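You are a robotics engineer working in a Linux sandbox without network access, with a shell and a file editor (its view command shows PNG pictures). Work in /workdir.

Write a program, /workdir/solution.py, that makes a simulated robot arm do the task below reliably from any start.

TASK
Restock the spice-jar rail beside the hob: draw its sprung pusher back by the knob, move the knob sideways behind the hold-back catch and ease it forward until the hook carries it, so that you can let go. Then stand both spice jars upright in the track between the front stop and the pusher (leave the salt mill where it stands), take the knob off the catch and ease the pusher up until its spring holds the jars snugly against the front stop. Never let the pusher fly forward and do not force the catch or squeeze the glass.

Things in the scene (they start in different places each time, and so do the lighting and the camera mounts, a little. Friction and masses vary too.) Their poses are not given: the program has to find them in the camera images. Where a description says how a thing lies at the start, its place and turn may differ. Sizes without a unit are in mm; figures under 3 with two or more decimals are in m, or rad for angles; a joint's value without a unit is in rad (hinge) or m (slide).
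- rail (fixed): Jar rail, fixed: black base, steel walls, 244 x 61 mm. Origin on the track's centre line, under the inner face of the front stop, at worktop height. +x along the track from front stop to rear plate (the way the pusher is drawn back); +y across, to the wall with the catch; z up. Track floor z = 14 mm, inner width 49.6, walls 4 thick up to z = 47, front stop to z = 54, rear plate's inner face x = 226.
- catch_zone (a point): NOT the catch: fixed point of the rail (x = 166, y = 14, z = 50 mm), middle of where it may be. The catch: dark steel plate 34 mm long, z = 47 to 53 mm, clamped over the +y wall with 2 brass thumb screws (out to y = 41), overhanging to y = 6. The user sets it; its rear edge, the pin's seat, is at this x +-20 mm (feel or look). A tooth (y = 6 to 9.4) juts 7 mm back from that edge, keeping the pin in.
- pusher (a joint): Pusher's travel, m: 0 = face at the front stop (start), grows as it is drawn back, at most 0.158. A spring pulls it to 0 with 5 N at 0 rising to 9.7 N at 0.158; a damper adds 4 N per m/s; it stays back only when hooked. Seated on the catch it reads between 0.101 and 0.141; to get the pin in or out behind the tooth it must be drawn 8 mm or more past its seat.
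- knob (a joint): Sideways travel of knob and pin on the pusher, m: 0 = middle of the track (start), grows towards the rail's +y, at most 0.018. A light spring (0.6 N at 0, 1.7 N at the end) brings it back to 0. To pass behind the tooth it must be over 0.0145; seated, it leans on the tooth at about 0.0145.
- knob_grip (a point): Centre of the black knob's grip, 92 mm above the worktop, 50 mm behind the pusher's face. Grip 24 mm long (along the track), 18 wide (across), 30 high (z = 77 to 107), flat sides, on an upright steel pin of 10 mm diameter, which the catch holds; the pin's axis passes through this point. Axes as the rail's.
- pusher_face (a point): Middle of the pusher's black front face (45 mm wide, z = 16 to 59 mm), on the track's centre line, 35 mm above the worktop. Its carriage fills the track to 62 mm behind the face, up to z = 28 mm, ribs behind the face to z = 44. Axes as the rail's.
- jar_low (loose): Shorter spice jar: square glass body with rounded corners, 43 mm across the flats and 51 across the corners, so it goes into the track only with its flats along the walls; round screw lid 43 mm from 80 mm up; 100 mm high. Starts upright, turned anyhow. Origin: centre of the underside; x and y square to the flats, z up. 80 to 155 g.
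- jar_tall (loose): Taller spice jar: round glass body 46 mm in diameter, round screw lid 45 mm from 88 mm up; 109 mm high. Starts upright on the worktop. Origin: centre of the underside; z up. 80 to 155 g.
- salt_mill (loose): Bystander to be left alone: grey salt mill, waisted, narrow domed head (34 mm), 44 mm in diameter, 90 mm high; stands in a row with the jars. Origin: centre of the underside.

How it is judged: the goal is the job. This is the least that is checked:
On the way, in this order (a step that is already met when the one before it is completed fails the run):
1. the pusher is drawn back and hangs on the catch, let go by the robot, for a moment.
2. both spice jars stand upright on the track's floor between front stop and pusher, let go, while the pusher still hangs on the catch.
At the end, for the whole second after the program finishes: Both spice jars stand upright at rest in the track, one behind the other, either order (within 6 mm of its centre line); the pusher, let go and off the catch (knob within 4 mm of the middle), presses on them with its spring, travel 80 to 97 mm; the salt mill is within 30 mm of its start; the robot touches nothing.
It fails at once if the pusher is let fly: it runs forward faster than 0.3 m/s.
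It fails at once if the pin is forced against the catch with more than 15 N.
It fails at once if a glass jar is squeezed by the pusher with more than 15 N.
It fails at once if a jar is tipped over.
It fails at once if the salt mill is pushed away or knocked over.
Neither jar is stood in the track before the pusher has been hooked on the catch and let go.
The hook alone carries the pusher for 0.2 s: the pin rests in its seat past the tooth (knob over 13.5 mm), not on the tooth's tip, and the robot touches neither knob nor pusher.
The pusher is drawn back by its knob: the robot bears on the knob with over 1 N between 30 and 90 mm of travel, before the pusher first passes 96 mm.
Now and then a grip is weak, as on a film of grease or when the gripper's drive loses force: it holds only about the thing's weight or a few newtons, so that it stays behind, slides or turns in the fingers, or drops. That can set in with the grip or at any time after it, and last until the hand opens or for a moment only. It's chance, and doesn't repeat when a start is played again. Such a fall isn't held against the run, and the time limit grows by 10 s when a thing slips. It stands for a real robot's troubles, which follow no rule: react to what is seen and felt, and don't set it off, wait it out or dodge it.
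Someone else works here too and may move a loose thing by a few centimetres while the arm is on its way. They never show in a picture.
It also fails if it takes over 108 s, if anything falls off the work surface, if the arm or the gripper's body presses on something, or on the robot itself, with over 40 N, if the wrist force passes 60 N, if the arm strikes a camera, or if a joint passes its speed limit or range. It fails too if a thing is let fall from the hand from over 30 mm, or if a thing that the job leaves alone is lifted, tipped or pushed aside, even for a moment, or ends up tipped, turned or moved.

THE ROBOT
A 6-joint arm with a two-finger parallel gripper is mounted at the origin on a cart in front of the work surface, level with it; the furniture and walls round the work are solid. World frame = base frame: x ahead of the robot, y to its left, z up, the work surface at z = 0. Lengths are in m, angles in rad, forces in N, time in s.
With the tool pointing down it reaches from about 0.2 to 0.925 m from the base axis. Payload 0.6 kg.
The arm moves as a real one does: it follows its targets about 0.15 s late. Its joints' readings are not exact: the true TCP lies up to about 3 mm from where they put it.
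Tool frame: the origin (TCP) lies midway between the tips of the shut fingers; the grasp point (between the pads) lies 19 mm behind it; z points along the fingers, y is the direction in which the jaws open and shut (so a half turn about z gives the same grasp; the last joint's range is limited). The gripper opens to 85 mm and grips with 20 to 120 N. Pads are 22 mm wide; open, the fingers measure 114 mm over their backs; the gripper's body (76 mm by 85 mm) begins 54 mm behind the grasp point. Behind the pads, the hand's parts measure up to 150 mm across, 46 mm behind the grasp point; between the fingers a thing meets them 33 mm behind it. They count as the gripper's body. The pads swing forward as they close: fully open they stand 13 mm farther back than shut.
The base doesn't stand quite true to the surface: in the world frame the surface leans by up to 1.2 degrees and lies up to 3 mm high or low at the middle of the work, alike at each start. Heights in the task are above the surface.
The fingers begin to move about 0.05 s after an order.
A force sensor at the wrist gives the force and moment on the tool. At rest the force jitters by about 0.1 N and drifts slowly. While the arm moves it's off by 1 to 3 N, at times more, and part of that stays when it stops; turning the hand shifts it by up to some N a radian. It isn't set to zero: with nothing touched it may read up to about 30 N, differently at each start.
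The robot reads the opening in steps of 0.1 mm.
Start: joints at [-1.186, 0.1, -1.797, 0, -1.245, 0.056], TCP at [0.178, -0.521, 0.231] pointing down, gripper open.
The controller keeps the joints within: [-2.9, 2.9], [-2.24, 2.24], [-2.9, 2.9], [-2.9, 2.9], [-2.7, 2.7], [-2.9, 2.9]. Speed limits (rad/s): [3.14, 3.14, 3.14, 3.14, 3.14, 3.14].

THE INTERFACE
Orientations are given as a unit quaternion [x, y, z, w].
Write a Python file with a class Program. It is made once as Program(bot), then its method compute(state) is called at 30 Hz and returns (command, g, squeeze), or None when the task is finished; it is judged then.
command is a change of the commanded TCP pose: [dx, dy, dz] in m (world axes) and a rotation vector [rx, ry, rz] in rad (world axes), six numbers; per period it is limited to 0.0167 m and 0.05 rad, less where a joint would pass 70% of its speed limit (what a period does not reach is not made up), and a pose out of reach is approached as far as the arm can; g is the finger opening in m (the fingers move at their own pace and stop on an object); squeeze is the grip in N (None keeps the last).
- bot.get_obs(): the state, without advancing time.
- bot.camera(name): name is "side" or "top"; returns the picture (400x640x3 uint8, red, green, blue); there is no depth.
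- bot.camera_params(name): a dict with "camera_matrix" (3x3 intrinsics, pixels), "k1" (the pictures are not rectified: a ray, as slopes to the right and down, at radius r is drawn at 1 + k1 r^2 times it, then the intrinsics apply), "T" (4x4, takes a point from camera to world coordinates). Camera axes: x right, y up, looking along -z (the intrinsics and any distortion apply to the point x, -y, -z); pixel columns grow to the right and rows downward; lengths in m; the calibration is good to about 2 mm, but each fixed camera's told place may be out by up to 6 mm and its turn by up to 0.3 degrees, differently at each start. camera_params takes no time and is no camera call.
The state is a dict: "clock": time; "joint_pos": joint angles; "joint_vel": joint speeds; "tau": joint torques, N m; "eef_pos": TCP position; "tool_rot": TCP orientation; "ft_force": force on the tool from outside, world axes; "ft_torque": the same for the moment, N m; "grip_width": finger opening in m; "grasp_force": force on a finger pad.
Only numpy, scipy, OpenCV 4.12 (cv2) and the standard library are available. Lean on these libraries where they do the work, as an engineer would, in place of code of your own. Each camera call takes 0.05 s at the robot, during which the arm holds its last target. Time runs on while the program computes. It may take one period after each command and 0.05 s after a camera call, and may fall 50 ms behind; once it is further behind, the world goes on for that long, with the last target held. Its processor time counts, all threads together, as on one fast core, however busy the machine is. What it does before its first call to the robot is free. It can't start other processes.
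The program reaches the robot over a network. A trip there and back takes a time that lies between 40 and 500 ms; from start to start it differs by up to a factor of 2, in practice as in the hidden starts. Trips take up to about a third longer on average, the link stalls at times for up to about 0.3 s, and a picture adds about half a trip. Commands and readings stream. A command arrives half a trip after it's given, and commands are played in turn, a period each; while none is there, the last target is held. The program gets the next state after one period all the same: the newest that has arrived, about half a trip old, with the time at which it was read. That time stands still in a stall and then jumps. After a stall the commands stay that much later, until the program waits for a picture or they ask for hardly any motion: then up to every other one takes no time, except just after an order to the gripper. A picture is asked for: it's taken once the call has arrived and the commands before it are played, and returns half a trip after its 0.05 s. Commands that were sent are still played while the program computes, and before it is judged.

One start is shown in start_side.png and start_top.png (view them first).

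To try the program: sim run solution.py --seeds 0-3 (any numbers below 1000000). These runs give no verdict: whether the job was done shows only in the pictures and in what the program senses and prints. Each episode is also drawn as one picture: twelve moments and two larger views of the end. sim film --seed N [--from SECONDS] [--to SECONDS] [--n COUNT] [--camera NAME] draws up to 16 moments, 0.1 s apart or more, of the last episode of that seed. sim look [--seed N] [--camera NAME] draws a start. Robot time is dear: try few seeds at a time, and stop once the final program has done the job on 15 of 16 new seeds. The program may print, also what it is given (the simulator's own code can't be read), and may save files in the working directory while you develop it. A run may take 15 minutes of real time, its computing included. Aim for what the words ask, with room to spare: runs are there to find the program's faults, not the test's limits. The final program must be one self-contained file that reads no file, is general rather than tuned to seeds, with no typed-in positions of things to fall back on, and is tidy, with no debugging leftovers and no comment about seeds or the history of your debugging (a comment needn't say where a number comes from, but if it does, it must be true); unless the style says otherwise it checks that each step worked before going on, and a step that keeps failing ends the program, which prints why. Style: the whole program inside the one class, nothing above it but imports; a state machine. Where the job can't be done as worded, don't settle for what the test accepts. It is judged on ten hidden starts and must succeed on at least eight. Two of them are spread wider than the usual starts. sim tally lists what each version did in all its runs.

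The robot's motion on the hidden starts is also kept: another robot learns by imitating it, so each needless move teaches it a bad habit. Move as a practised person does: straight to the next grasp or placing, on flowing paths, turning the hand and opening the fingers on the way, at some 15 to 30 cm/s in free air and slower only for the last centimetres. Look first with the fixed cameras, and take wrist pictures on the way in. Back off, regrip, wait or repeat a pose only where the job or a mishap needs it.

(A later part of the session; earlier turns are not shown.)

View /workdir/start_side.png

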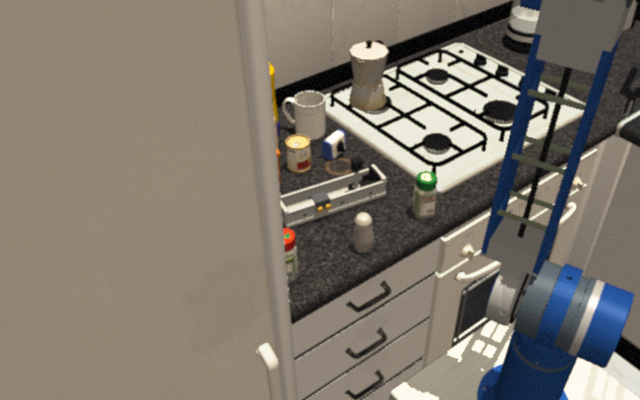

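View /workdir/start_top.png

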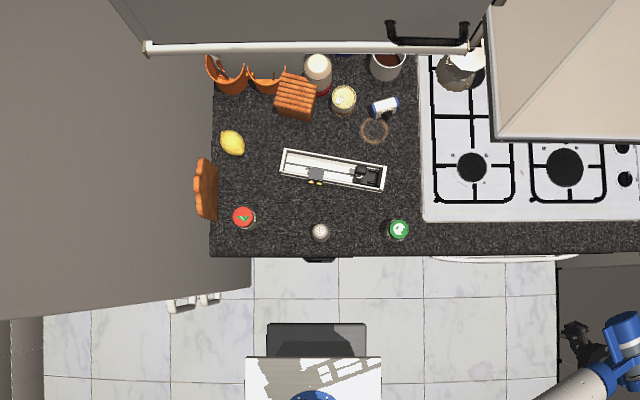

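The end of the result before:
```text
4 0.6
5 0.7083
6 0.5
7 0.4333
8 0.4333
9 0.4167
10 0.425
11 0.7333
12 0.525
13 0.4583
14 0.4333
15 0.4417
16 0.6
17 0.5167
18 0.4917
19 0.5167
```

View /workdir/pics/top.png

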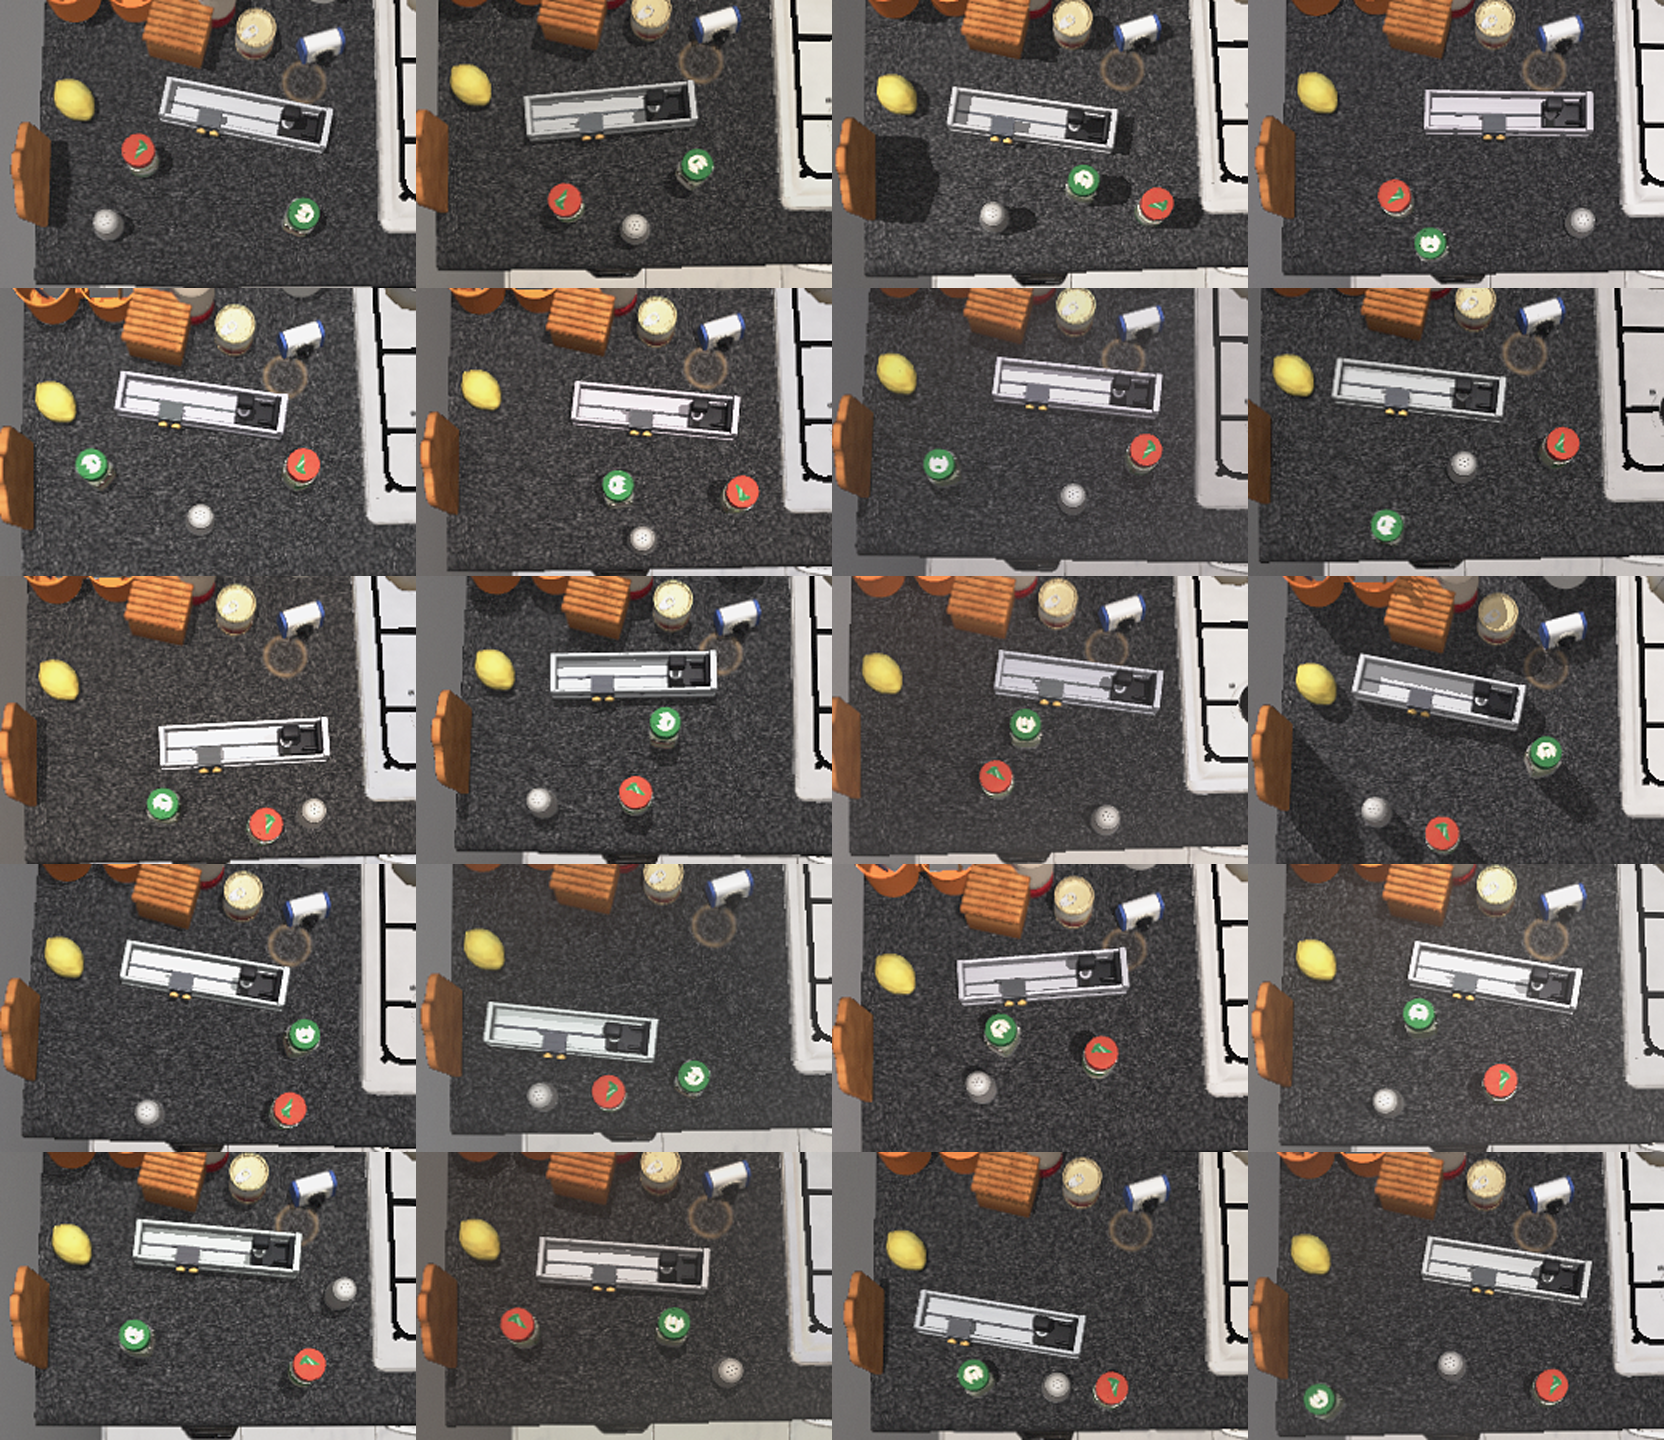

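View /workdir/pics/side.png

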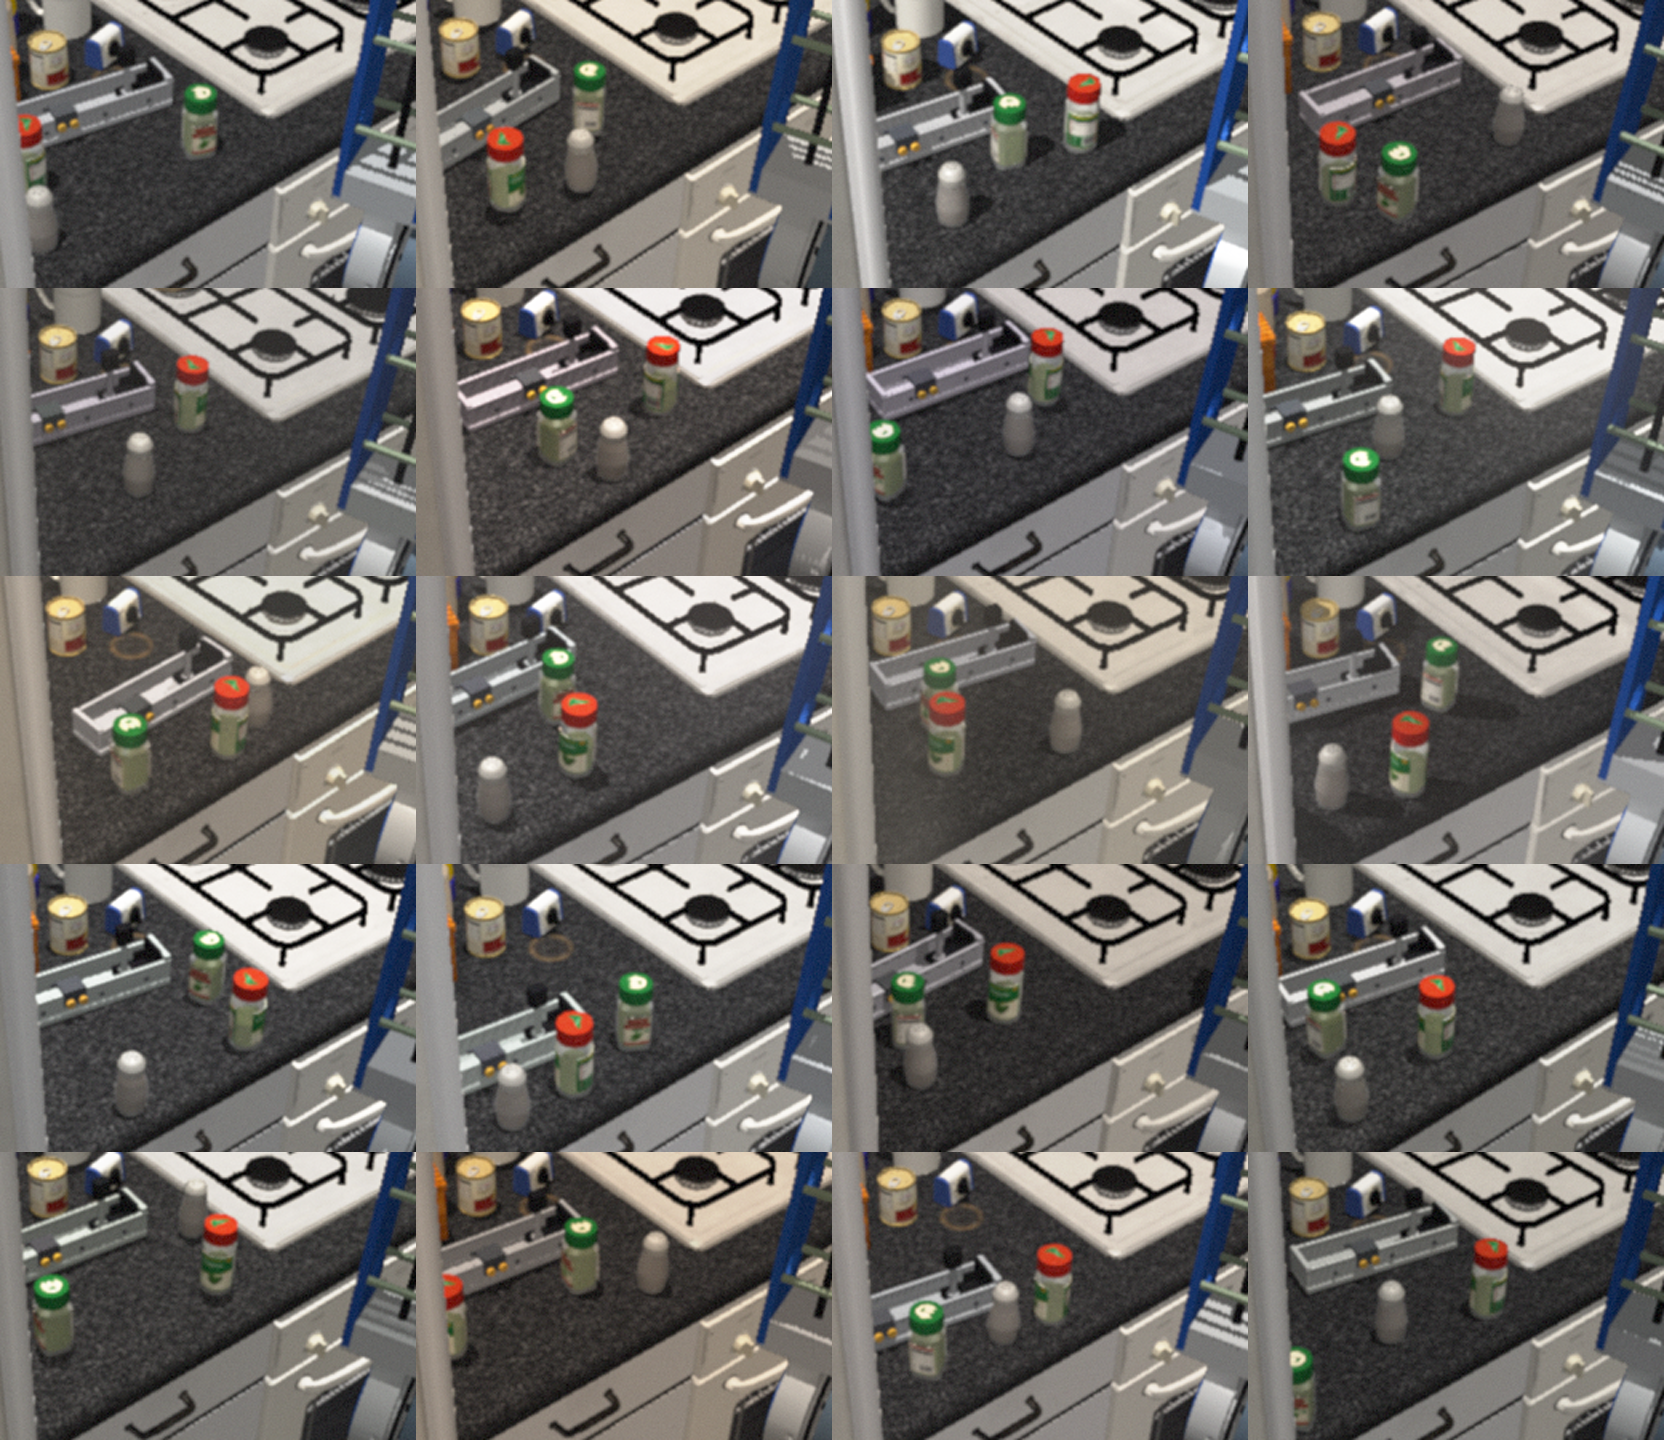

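```bash
cd /workdir; cat > c.py <<'E'
import pickle,glob,cv2,numpy as np
D=[pickle.load(open(f,'rb')) for f in sorted(glob.glob('data/s*.pkl'))]
def proj(p,P):
    T=p['T'];K=p['camera_matrix'];c=(np.asarray(P,float)-T[:3,3])@T[:3,:3]
    s=np.stack([c[...,0],-c[...,1]],-1)/-c[...,2:];s=s*(1+p['k1']*(s**2).sum(-1,keepdims=True))
    return s*K[0,0]+K[:2,2]
def back(p,uv,z):
    T=p['T'];K=p['camera_matrix'];d=(np.asarray(uv,float)-K[:2,2])/K[0,0];s=d.copy()
    for _ in range(10): s=d/(1+p['k1']*(s**2).sum(-1,keepdims=True))
    r=np.stack([s[...,0],-s[...,1],-np.ones(s.shape[:-1])],-1)@T[:3,:3].T
    return T[:3,3]+r*((z-T[2,3])/r[...,2:])
def green(d):
    im=d['top'].astype(int);m=((im[...,1]-np.maximum(im[...,0],im[...,2]))>25).astype(np.uint8)
    m[:120]=0;m[270:]=0
    cs,_=cv2.findContours(m,0,1);c=max(cs,key=lambda c:cv2.contourArea(cv2.convexHull(c)))
    return np.array(cv2.minEnclosingCircle(c)[0])
E
python3 - <<'E'
from c import *
ims=[]
for d in D:
    u=green(d);x,y=u.round().astype(int)
    ims.append(cv2.resize(d['top'][y-16:y+20,x-18:x+18],None,fx=9,fy=9,interpolation=cv2.INTER_CUBIC))
cv2.imwrite('pics/a.png',np.vstack([np.hstack(ims[i:i+5]) for i in range(0,20,5)])[:,:,::-1])
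ims=[cv2.resize(D[i]['top'][y:y+50,x:x+130],None,fx=12,fy=12,interpolation=cv2.INTER_NEAREST) for i,x,y in ((3,290,135),(1,248,133))]
cv2.imwrite('pics/b.png',np.vstack(ims)[:,:,::-1])
E
```

View /workdir/pics/a.png

View /workdir/pics/b.png

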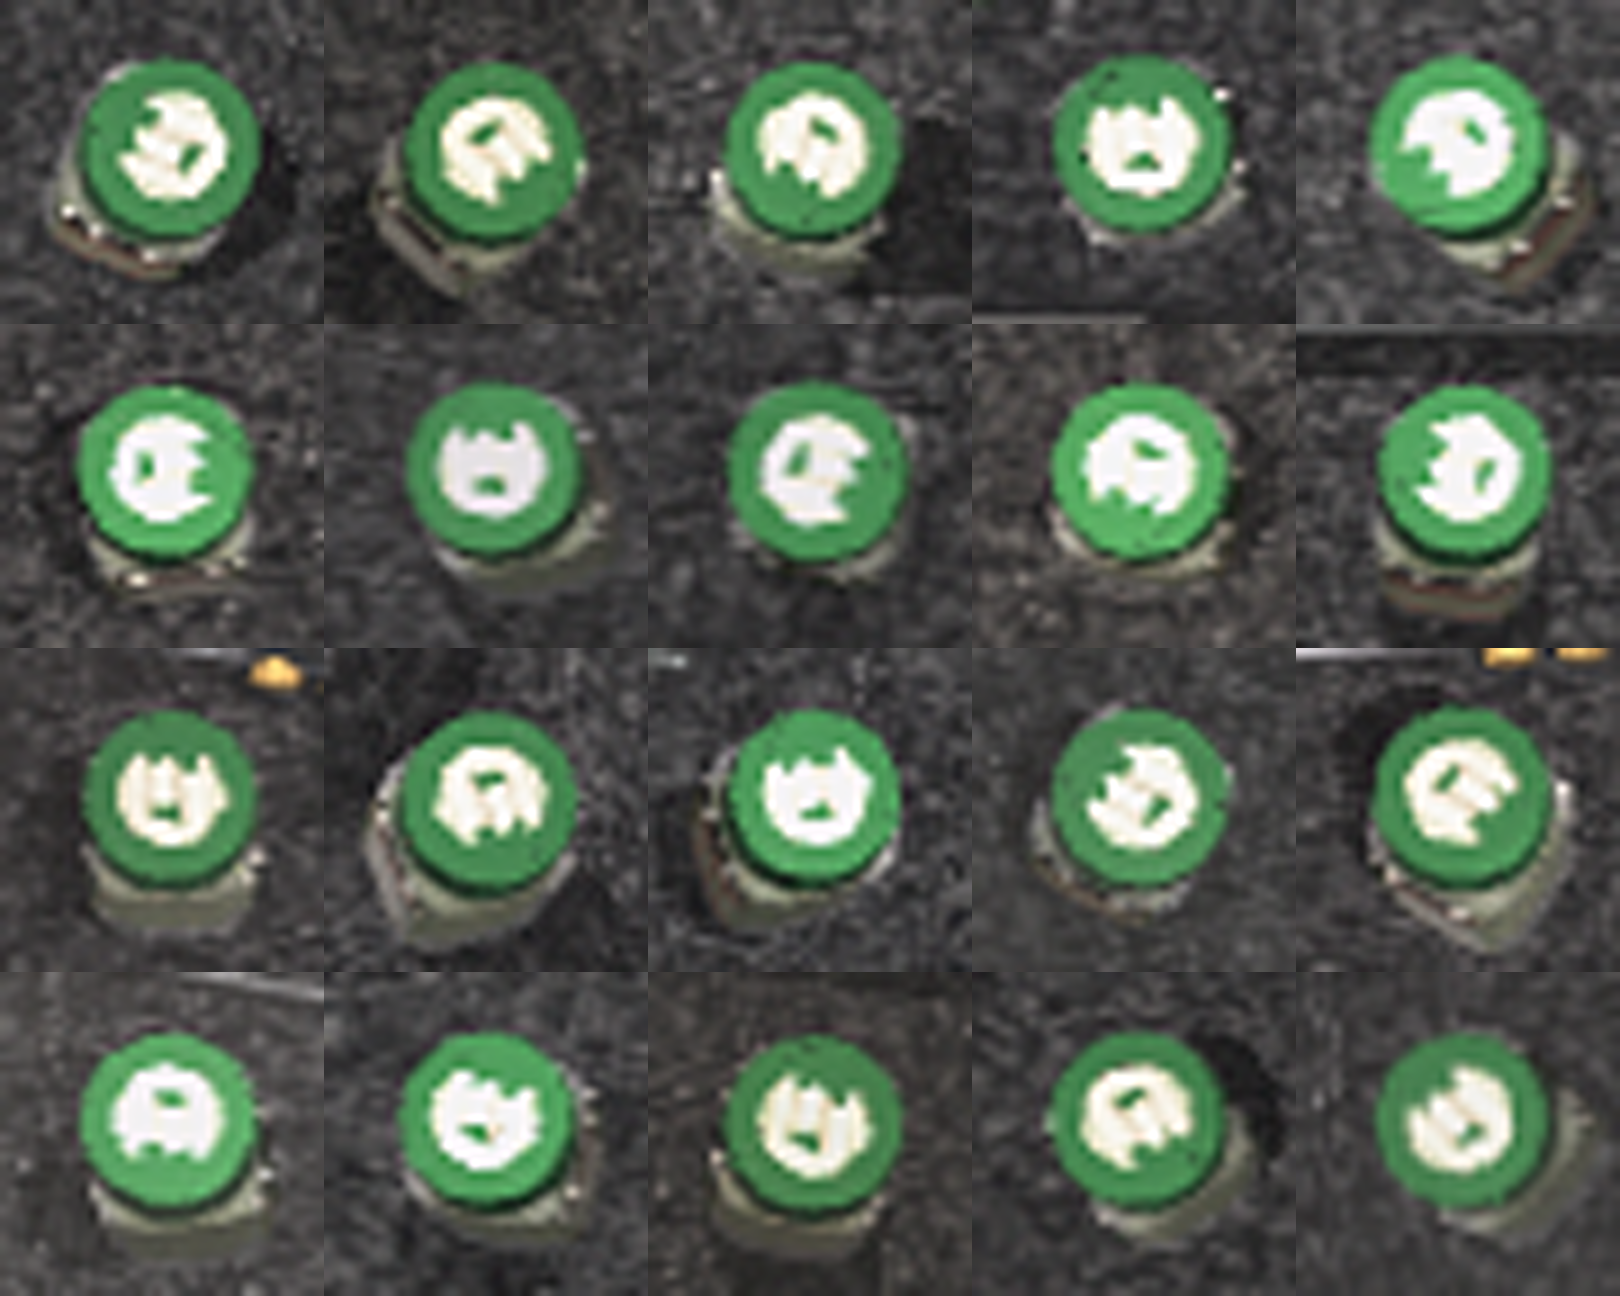

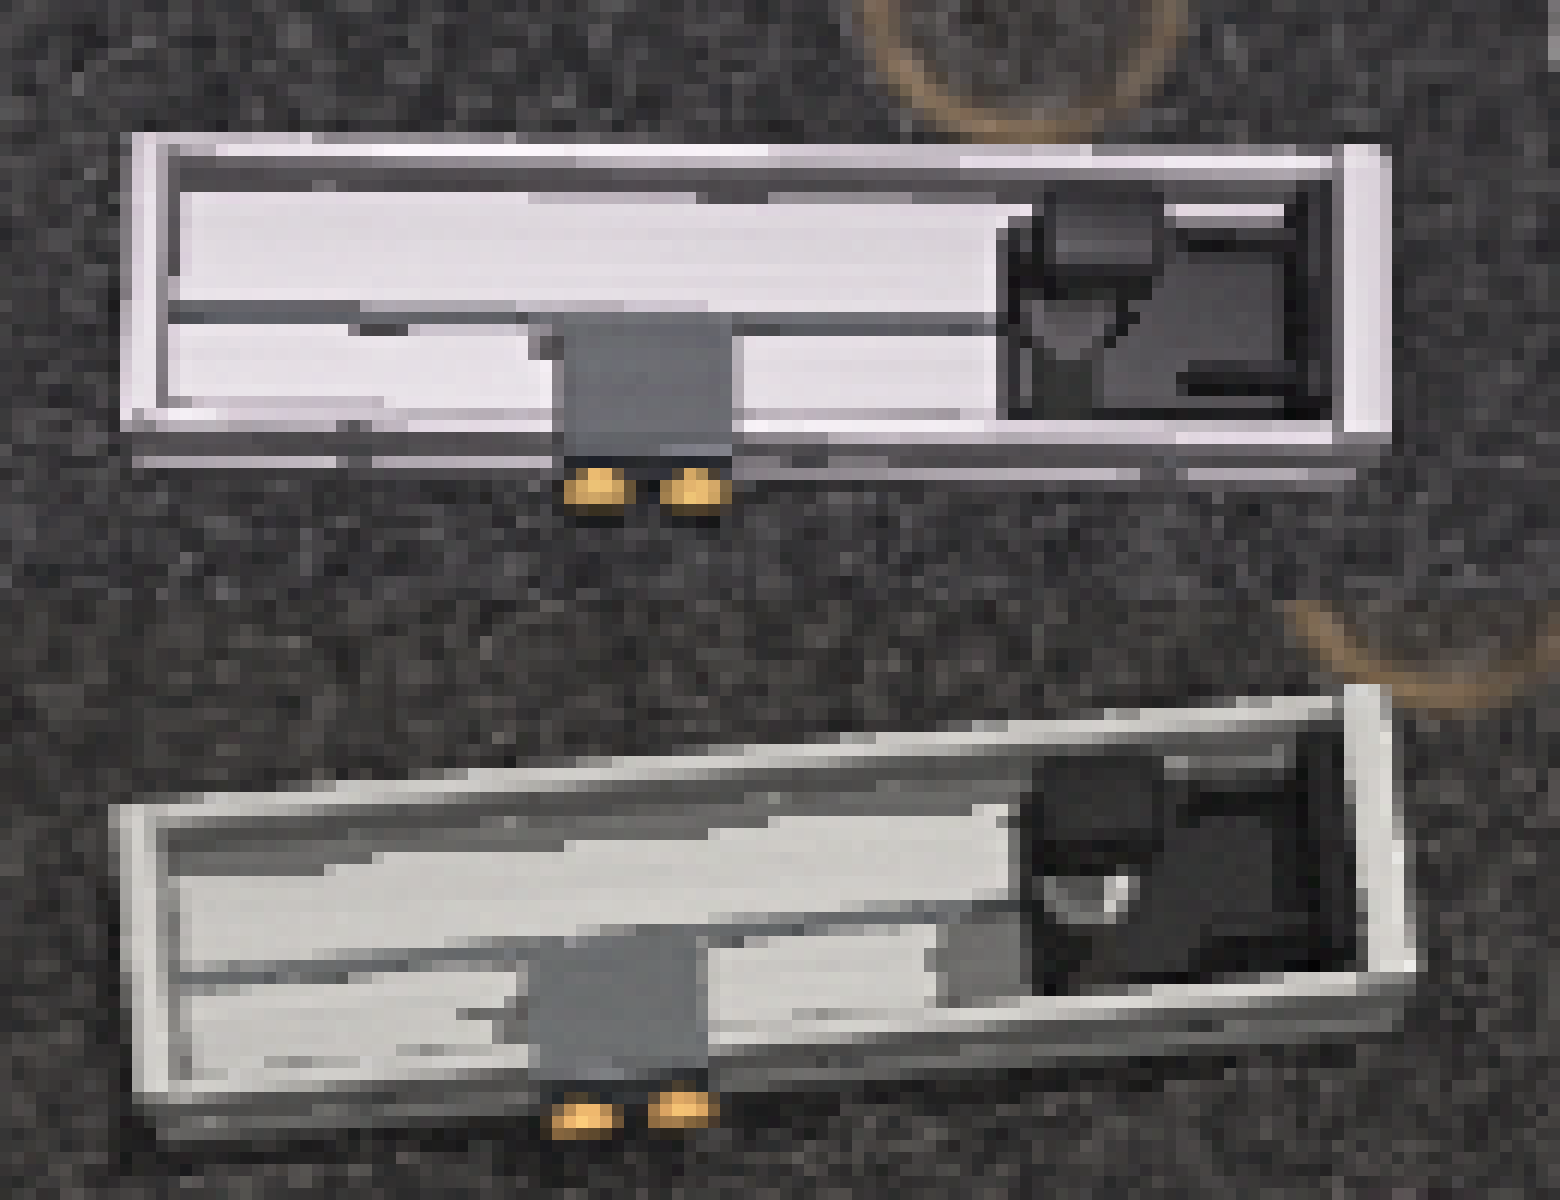

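```bash
cd /workdir; cat > p1.py <<'E'
from c import *
from scipy import ndimage, optimize
import time
def sample(img,p,P):
    uv=proj(p,P).astype(np.float32)
    sh=uv.shape[:-1]
    uv=uv.reshape(-1,uv.shape[-2],2)
    o=cv2.remap(img,uv[...,0],uv[...,1],cv2.INTER_LINEAR)
    return o.reshape(sh+img.shape[2:])
def place(pose,pts):
    c,s=np.cos(pose[2]),np.sin(pose[2]);pts=np.asarray(pts,float)
    return np.stack([pose[0]+c*pts[...,0]-s*pts[...,1],pose[1]+s*pts[...,0]+c*pts[...,1],pts[...,2]],-1)
def grid(x,y,z):
    X,Y=np.meshgrid(x,y);return np.stack([X,Y,np.full_like(X,z)],-1)
def rail(d):
    p=d['top_p'];g=cv2.cvtColor(d['top'],cv2.COLOR_RGB2GRAY).astype(np.float32)
    r=.004;xs=np.arange(.25,.85,r);ys=np.arange(-.4,.4,r)
    o=sample(cv2.GaussianBlur(g,(0,0),.8),p,grid(xs,ys,.047))
    best=(-1,)
    k=np.arange(-35,36)*r
    for a in np.radians(np.arange(0,360,3)):
        q=place((0,0,-a),grid(k,k,0));x=q[...,0]+.112;y=abs(q[...,1])
        body=(x>-.008)&(x<.232)&(y<.029);dark=(x>0)&(x<.062)&(y<.025)
        ring=(x>-.02)&(x<.244)&(y<.045)
        t=(body&~dark).astype(np.float32);t[ring]-=t[ring].mean()
        _,v,_,l=cv2.minMaxLoc(cv2.matchTemplate(o,t,cv2.TM_CCORR))
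        if v>best[0]: best=(v,xs[l[0]+35]-.112*np.cos(a),ys[l[1]+35]-.112*np.sin(a),a)
    pose=np.array(best[1:])
    n=40;L=np.linspace(0.005,.22,n);W=np.linspace(-.024,.024,n);I=np.ones(n)
    E=np.array([np.c_[L,.0288*I,.047*I],np.c_[L,-.0288*I,.047*I],np.c_[-.008*I,W,.054*I],np.c_[.232*I,W,.047*I]])
    N=np.array([[0,1,0],[0,-1,0],[-1,0,0],[1,0,0.]])[:,None]
    for h in (.003,.0015):
        f=lambda v:-(sample(g,p,place(pose+v*[.001,.001,.01],E-h*N))-sample(g,p,place(pose+v*[.001,.001,.01],E+h*N))).mean()
        R=optimize.minimize(f,np.zeros(3),method='Nelder-Mead',options=dict(initial_simplex=np.vstack([np.zeros(3),2*np.eye(3)]),xatol=.02,fatol=.01))
        pose=pose+R.x*[.001,.001,.01]
    return pose,best,R.fun
if __name__=='__main__':
    O=[];S=[];PS=[]
    for d in D:
        t=time.time();pose,b,f=rail(d);PS.append(pose);print(pose.round(4),(pose-b[1:]).round(4),round(b[0]),round(f),round(time.time()-t,2))
        G=grid(np.arange(-.02,.245,.0005),np.arange(-.05,.05,.0005),.047)
        O.append(sample(d['top'],d['top_p'],place(pose,G)))
        S.append(sample(d['side'],d['side_p'],place(pose,G)))
    pickle.dump(PS,open('poses.pkl','wb'))
    O.append(np.mean(O,0).astype(np.uint8))
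    cv2.imwrite('pics/a.png',np.vstack([np.hstack(O[i:i+3]) for i in range(0,21,3)])[:,:,::-1])
    m=O[-1].mean(2)
    print(m[:,200:260].mean(1)[30:170].round()); print(m[70:95].mean(0)[:60].round(),m[70:95].mean(0)[-60:].round())
E
python3 p1.py
```

View /workdir/pics/a.png

```text
[ 0.6146 -0.1722  1.3722] [-0.0001 -0.0026  0.0108] 36400 -102 0.3
[ 0.6159 -0.1187  1.6443] [-0.0018  0.0007 -0.0312] 31644 -98 0.28
[ 0.5958 -0.1184  1.3965] [-0.0007  0.0042 -0.0172] 33669 -96 0.27
[ 0.616  -0.207   1.5418] [-0.002  0.001 -0.029] 35930 -89 0.27
[ 0.6167 -0.1325  1.3904] [0.002  0.0011 0.029 ] 38964 -125 0.21
[ 0.6027 -0.1815  1.4524] [ 0.0004  0.0019 -0.0137] 38155 -137 0.24
[ 0.6292 -0.1934  1.4839] [ 0.0029 -0.002   0.0179] 34369 -98 0.23
[ 0.6167 -0.1034  1.4384] [-0.0016 -0.     -0.0277] 35007 -101 0.24
[ 0.5543 -0.1936  1.5964] [0.0043 0.0024 0.0256] 42273 -115 0.26
[ 0.6582 -0.1282  1.594 ] [ 0.0042 -0.0002  0.0232] 39238 -116 0.24
[ 0.615  -0.211   1.4126] [-0.0015 -0.0004 -0.0011] 31964 -101 0.25
[ 0.6142 -0.101   1.3795] [0.0034 0.0005 0.0182] 32940 -110 0.24
[ 0.6148 -0.1293  1.4184] [0.0024 0.0013 0.0047] 41191 -116 0.25
[ 0.5202 -0.0477  1.4455] [-0.0021 -0.0003 -0.0206] 37544 -97 0.25
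[ 0.6478 -0.1322  1.6245] [-0.0001 -0.0004  0.0014] 34063 -103 0.23
[0.6582 0.1121 4.5247] [-0.0031 -0.0014  0.0218] 36204 -66 0.25
[ 0.6326 -0.1449  1.4724] [ 0.0023 -0.0015  0.0063] 38923 -110 0.21
[ 0.596  -0.1275  1.4765] [ 0.0017 -0.0001  0.0104] 33849 -100 0.26
[ 0.5223 -0.0576  1.3958] [-0.0022  0.001  -0.018 ] 35886 -106 0.26
[ 0.606  -0.2041  1.392 ] [-0.0025 -0.0015 -0.0217] 35351 -117 0.24
[ 67.  66.  66.  64.  63.  61.  60.  59.  61.  68.  82. 104. 132. 162.
 190. 210. 222. 225. 219. 206. 188. 168. 146. 127. 112. 101.  95.  92.
  91.  92.  96. 102. 110. 122. 136. 150. 164. 176. 184. 190. 193. 195.
 197. 199. 200. 203. 205. 208. 211. 213. 214. 214. 214. 214. 214. 214.
 214. 215. 216. 218. 219. 220. 221. 221. 221. 221. 222. 222. 222. 223.
 224. 224. 224. 224. 222. 218. 212. 202. 190. 175. 160. 146. 137. 132.
 132. 137. 149. 163. 179. 195. 208. 218. 224. 227. 228. 228. 228. 227.
 227. 226. 225. 224. 223. 222. 221. 221. 220. 220. 219. 220. 220. 220.
 220. 218. 215. 209. 203. 198. 196. 200. 207. 215. 223. 227. 223. 212.
 195. 174. 149. 126. 106.  92.  85.  83.  85.  89.  95. 101. 109. 116.]
[ 61.  61.  61.  61.  62.  61.  61.  61.  60.  59.  59.  60.  62.  64.
  66.  69.  73.  79.  89. 104. 124. 146. 169. 190. 206. 216. 220. 221.
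 221. 220. 218. 214. 210. 205. 200. 192. 182. 169. 149. 125. 101.  79.
  62.  52.  48.  48.  49.  49.  50.  49.  49.  47.  45.  42.  39.  37.
  36.  36.  37.  39.] [203. 202. 200. 199. 197. 194. 191. 188. 184. 179. 174. 167. 159. 151.
 142. 134. 128. 125. 124. 127. 134. 144. 157. 172. 186. 198. 209. 216.
 221. 223. 221. 217. 210. 201. 188. 173. 155. 135. 114.  96.  79.  69.
  63.  59.  59.  60.  61.  62.  64.  65.  66.  66.  66.  66.  66.  66.
  66.  66.  65.  65.]
```

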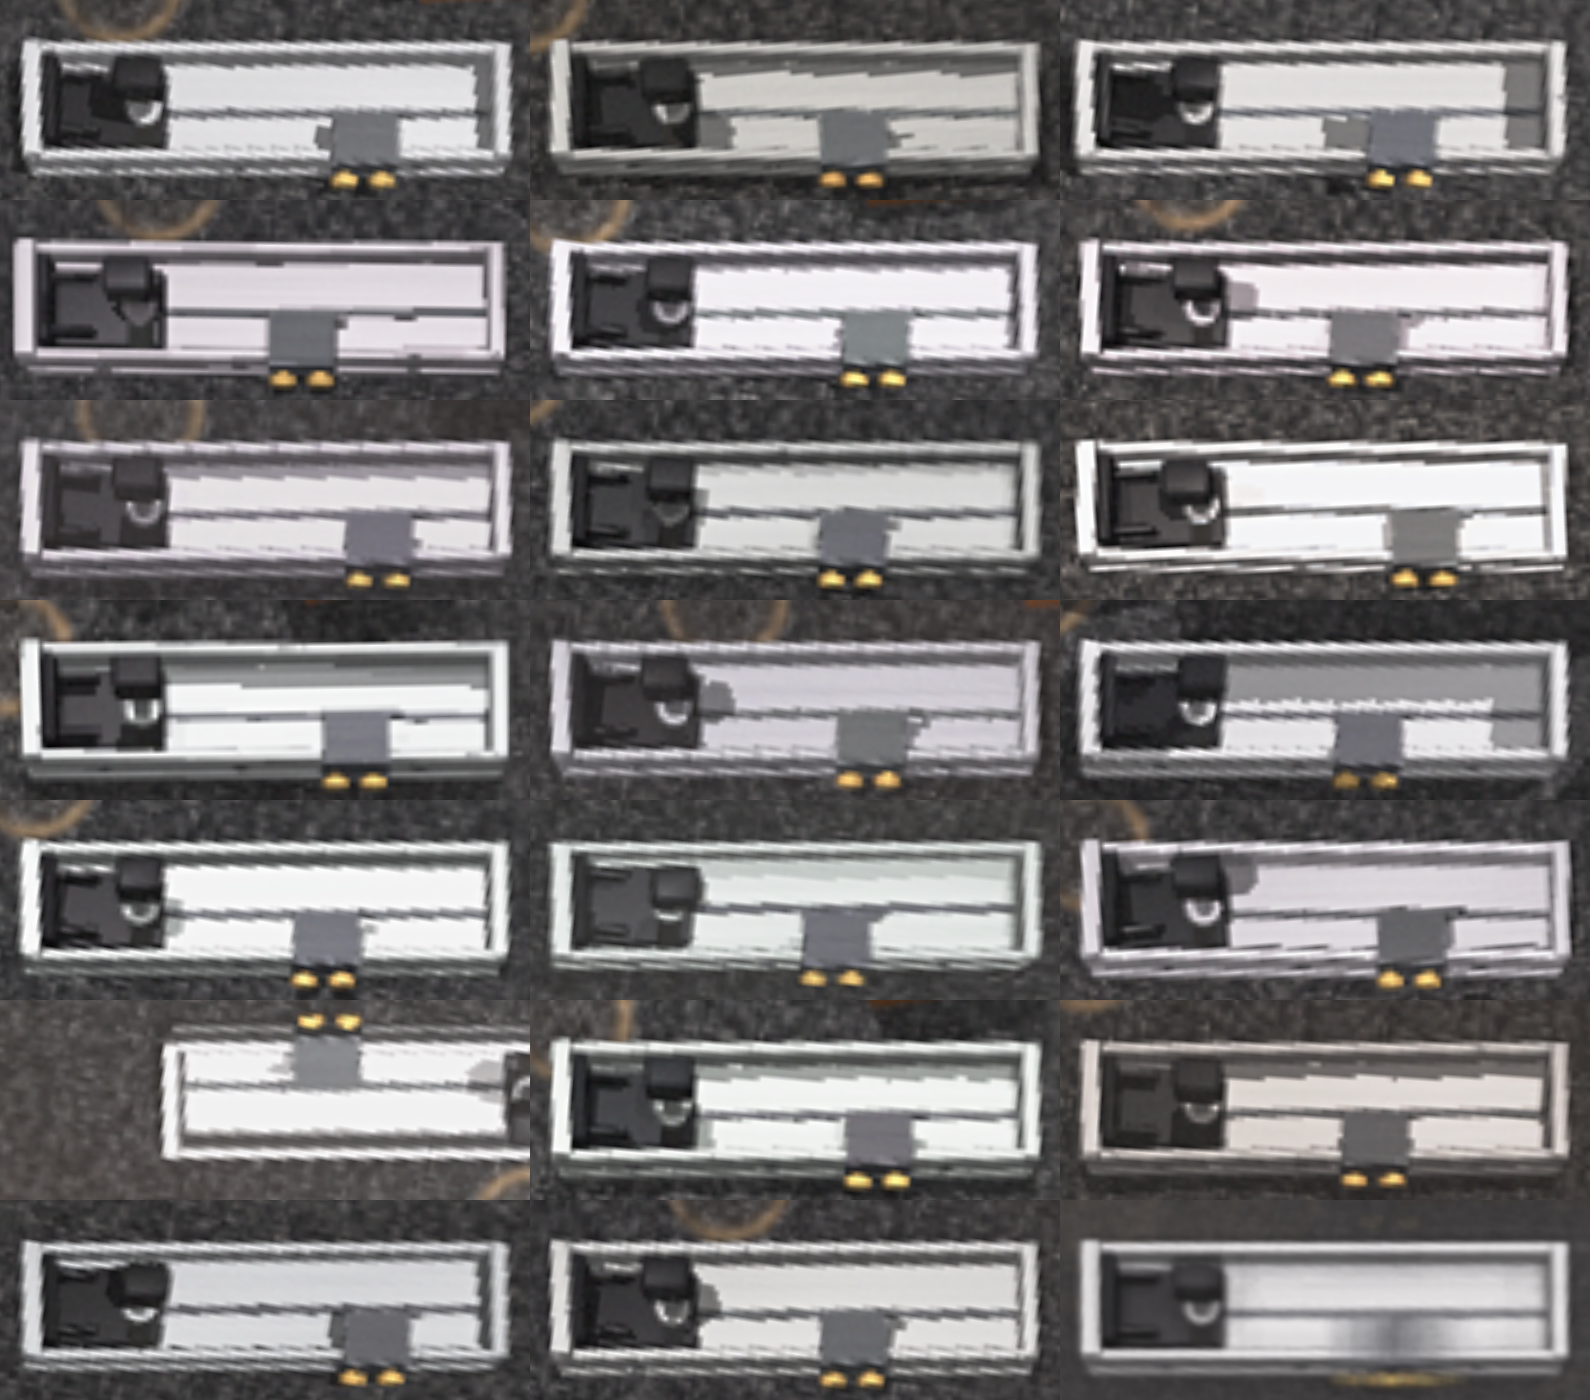

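```bash
cd /workdir; cat > ex1.py <<'E'
import numpy as np, cv2, pickle
from scipy.spatial.transform import Rotation as R
class Program:
    def __init__(s, bot):
        s.bot=bot; s.gen=None; s.log=[]; s.pics=[]; s.g=.085; s.sq=20; s.tag=''
    def compute(s, st):
        s.st=st
        if s.gen is None:
            s.p=st['eef_pos'].copy(); s.r=R.from_quat(st['tool_rot']); s.gen=s.run()
        p0,r0=s.p.copy(),s.r
        try: next(s.gen)
        except StopIteration:
            pickle.dump((s.log,s.pics),open('/workdir/data/ex1.pkl','wb')); return None
        s.log.append(dict(st,cmd=s.p.copy(),g=s.g,tag=s.tag))
        return np.r_[s.p-p0,(s.r*r0.inv()).as_rotvec()],s.g,s.sq
    def move(s,p,T,yaw=None):
        a=s.p.copy();r0=s.r;p=np.array(p,float)
        dv=np.zeros(3) if yaw is None else (R.from_euler('z',yaw)*R.from_euler('x',np.pi)*r0.inv()).as_rotvec()
        n=int(T*30)
        for i in range(1,n+1):
            u=i/n;u=u*u*(3-2*u);s.p=a+(p-a)*u;s.r=R.from_rotvec(dv*u)*r0
            yield
    def wait(s,T):
        for i in range(int(T*30)): yield
    def snap(s):
        s.pics.append({**{c:s.bot.camera(c) for c in ('top','side')},**{c+'_p':s.bot.camera_params(c) for c in ('top','side')},'st':s.bot.get_obs()})
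    def touch(s,x,y):
        s.tag='free'
        yield from s.move([x,y,.14],1.5)
        yield from s.move([x,y,.012],1.2)
        yield from s.wait(.6); f0=s.st['ft_force'].copy(); s.tag='touch'
        while s.st['ft_force'][2]-f0[2]<5:
            s.p=s.p-[0,0,.006/30]; yield
        yield from s.wait(.6)
        print('touch',s.st['eef_pos'],s.p,s.st['ft_force']-f0)
        s.tag='free'
        yield from s.move([x,y,.14],1.)
    def run(s):
        o=np.array([.616,-.207,0]);a=1.5418
        ex=np.array([np.cos(a),np.sin(a),0]);ey=np.array([-np.sin(a),np.cos(a),0]);ez=np.array([0,0,1.])
        W=lambda x,y,z:o+ex*x+ey*y+ez*z
        s.g=.06
        yield from s.move([.40,-.18,.2],2.5,a-np.pi/2)
        s.snap()
        yield from s.move(W(.058,0,.13),2.)
        yield from s.wait(.5); s.snap()
        yield from s.move(W(.058,0,.076),1.)
        s.tag='rest'
        yield from s.wait(1.5); s.snap()
        s.tag='close'
        for g in np.linspace(.06,.027,45):
            s.g=g; yield
        yield from s.wait(1.)
        s.tag='pull'
        yield from s.move(W(.1,0,.076),1.); yield from s.wait(1.); s.snap()
        s.tag='lat'
        yield from s.move(W(.1,-.003,.076),1.); yield from s.wait(.7)
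        yield from s.move(W(.1,.022,.076),2.); yield from s.wait(.7)
        yield from s.move(W(.1,-.003,.076),2.); yield from s.wait(.7)
        s.tag='grip';s.g=0.;yield from s.wait(1.)
        yield from s.move(W(.1,-.005,.076),1.); yield from s.wait(.7)
        yield from s.move(W(.1,-.001,.076),1.); yield from s.wait(.7)
        s.g=.03; yield from s.wait(.7)
        s.tag='back'
        yield from s.move(W(.058,-.001,.076),1.); yield from s.wait(.7)
        for g in np.linspace(.03,.06,30):
            s.g=g; yield
        yield from s.wait(.7)
        s.tag='free'
        yield from s.move(W(.058,0,.16),1.)
        s.g=0
        for x,y in ((.53,-.2),(.42,-.08),(.54,.15),(.66,.10)):
            yield from s.touch(x,y)
        s.g=.085
        yield from s.move([.47,.07,.15],1.5,-np.pi/2);s.snap()
E
python3 - <<'E'
from c import *
d=D[3]
for uv,z in (((281,213),.109),((304,242),.1),((398,228),.09),((233,148),.03),((295,100),.06),((420,200),0.),((212,255),0)): print(back(d['top_p'],uv,z))
E
```

```text
[0.48871664 0.06463155 0.109     ]
[0.42527379 0.01524164 0.1       ]
[ 0.4538569  -0.19278087  0.09      ]
[0.65210515 0.1834378  0.03      ]
[0.75794026 0.03481399 0.06      ]
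[ 0.52635671 -0.25890226  0.        ]
[0.40149587 0.23678687 0.        ]
```

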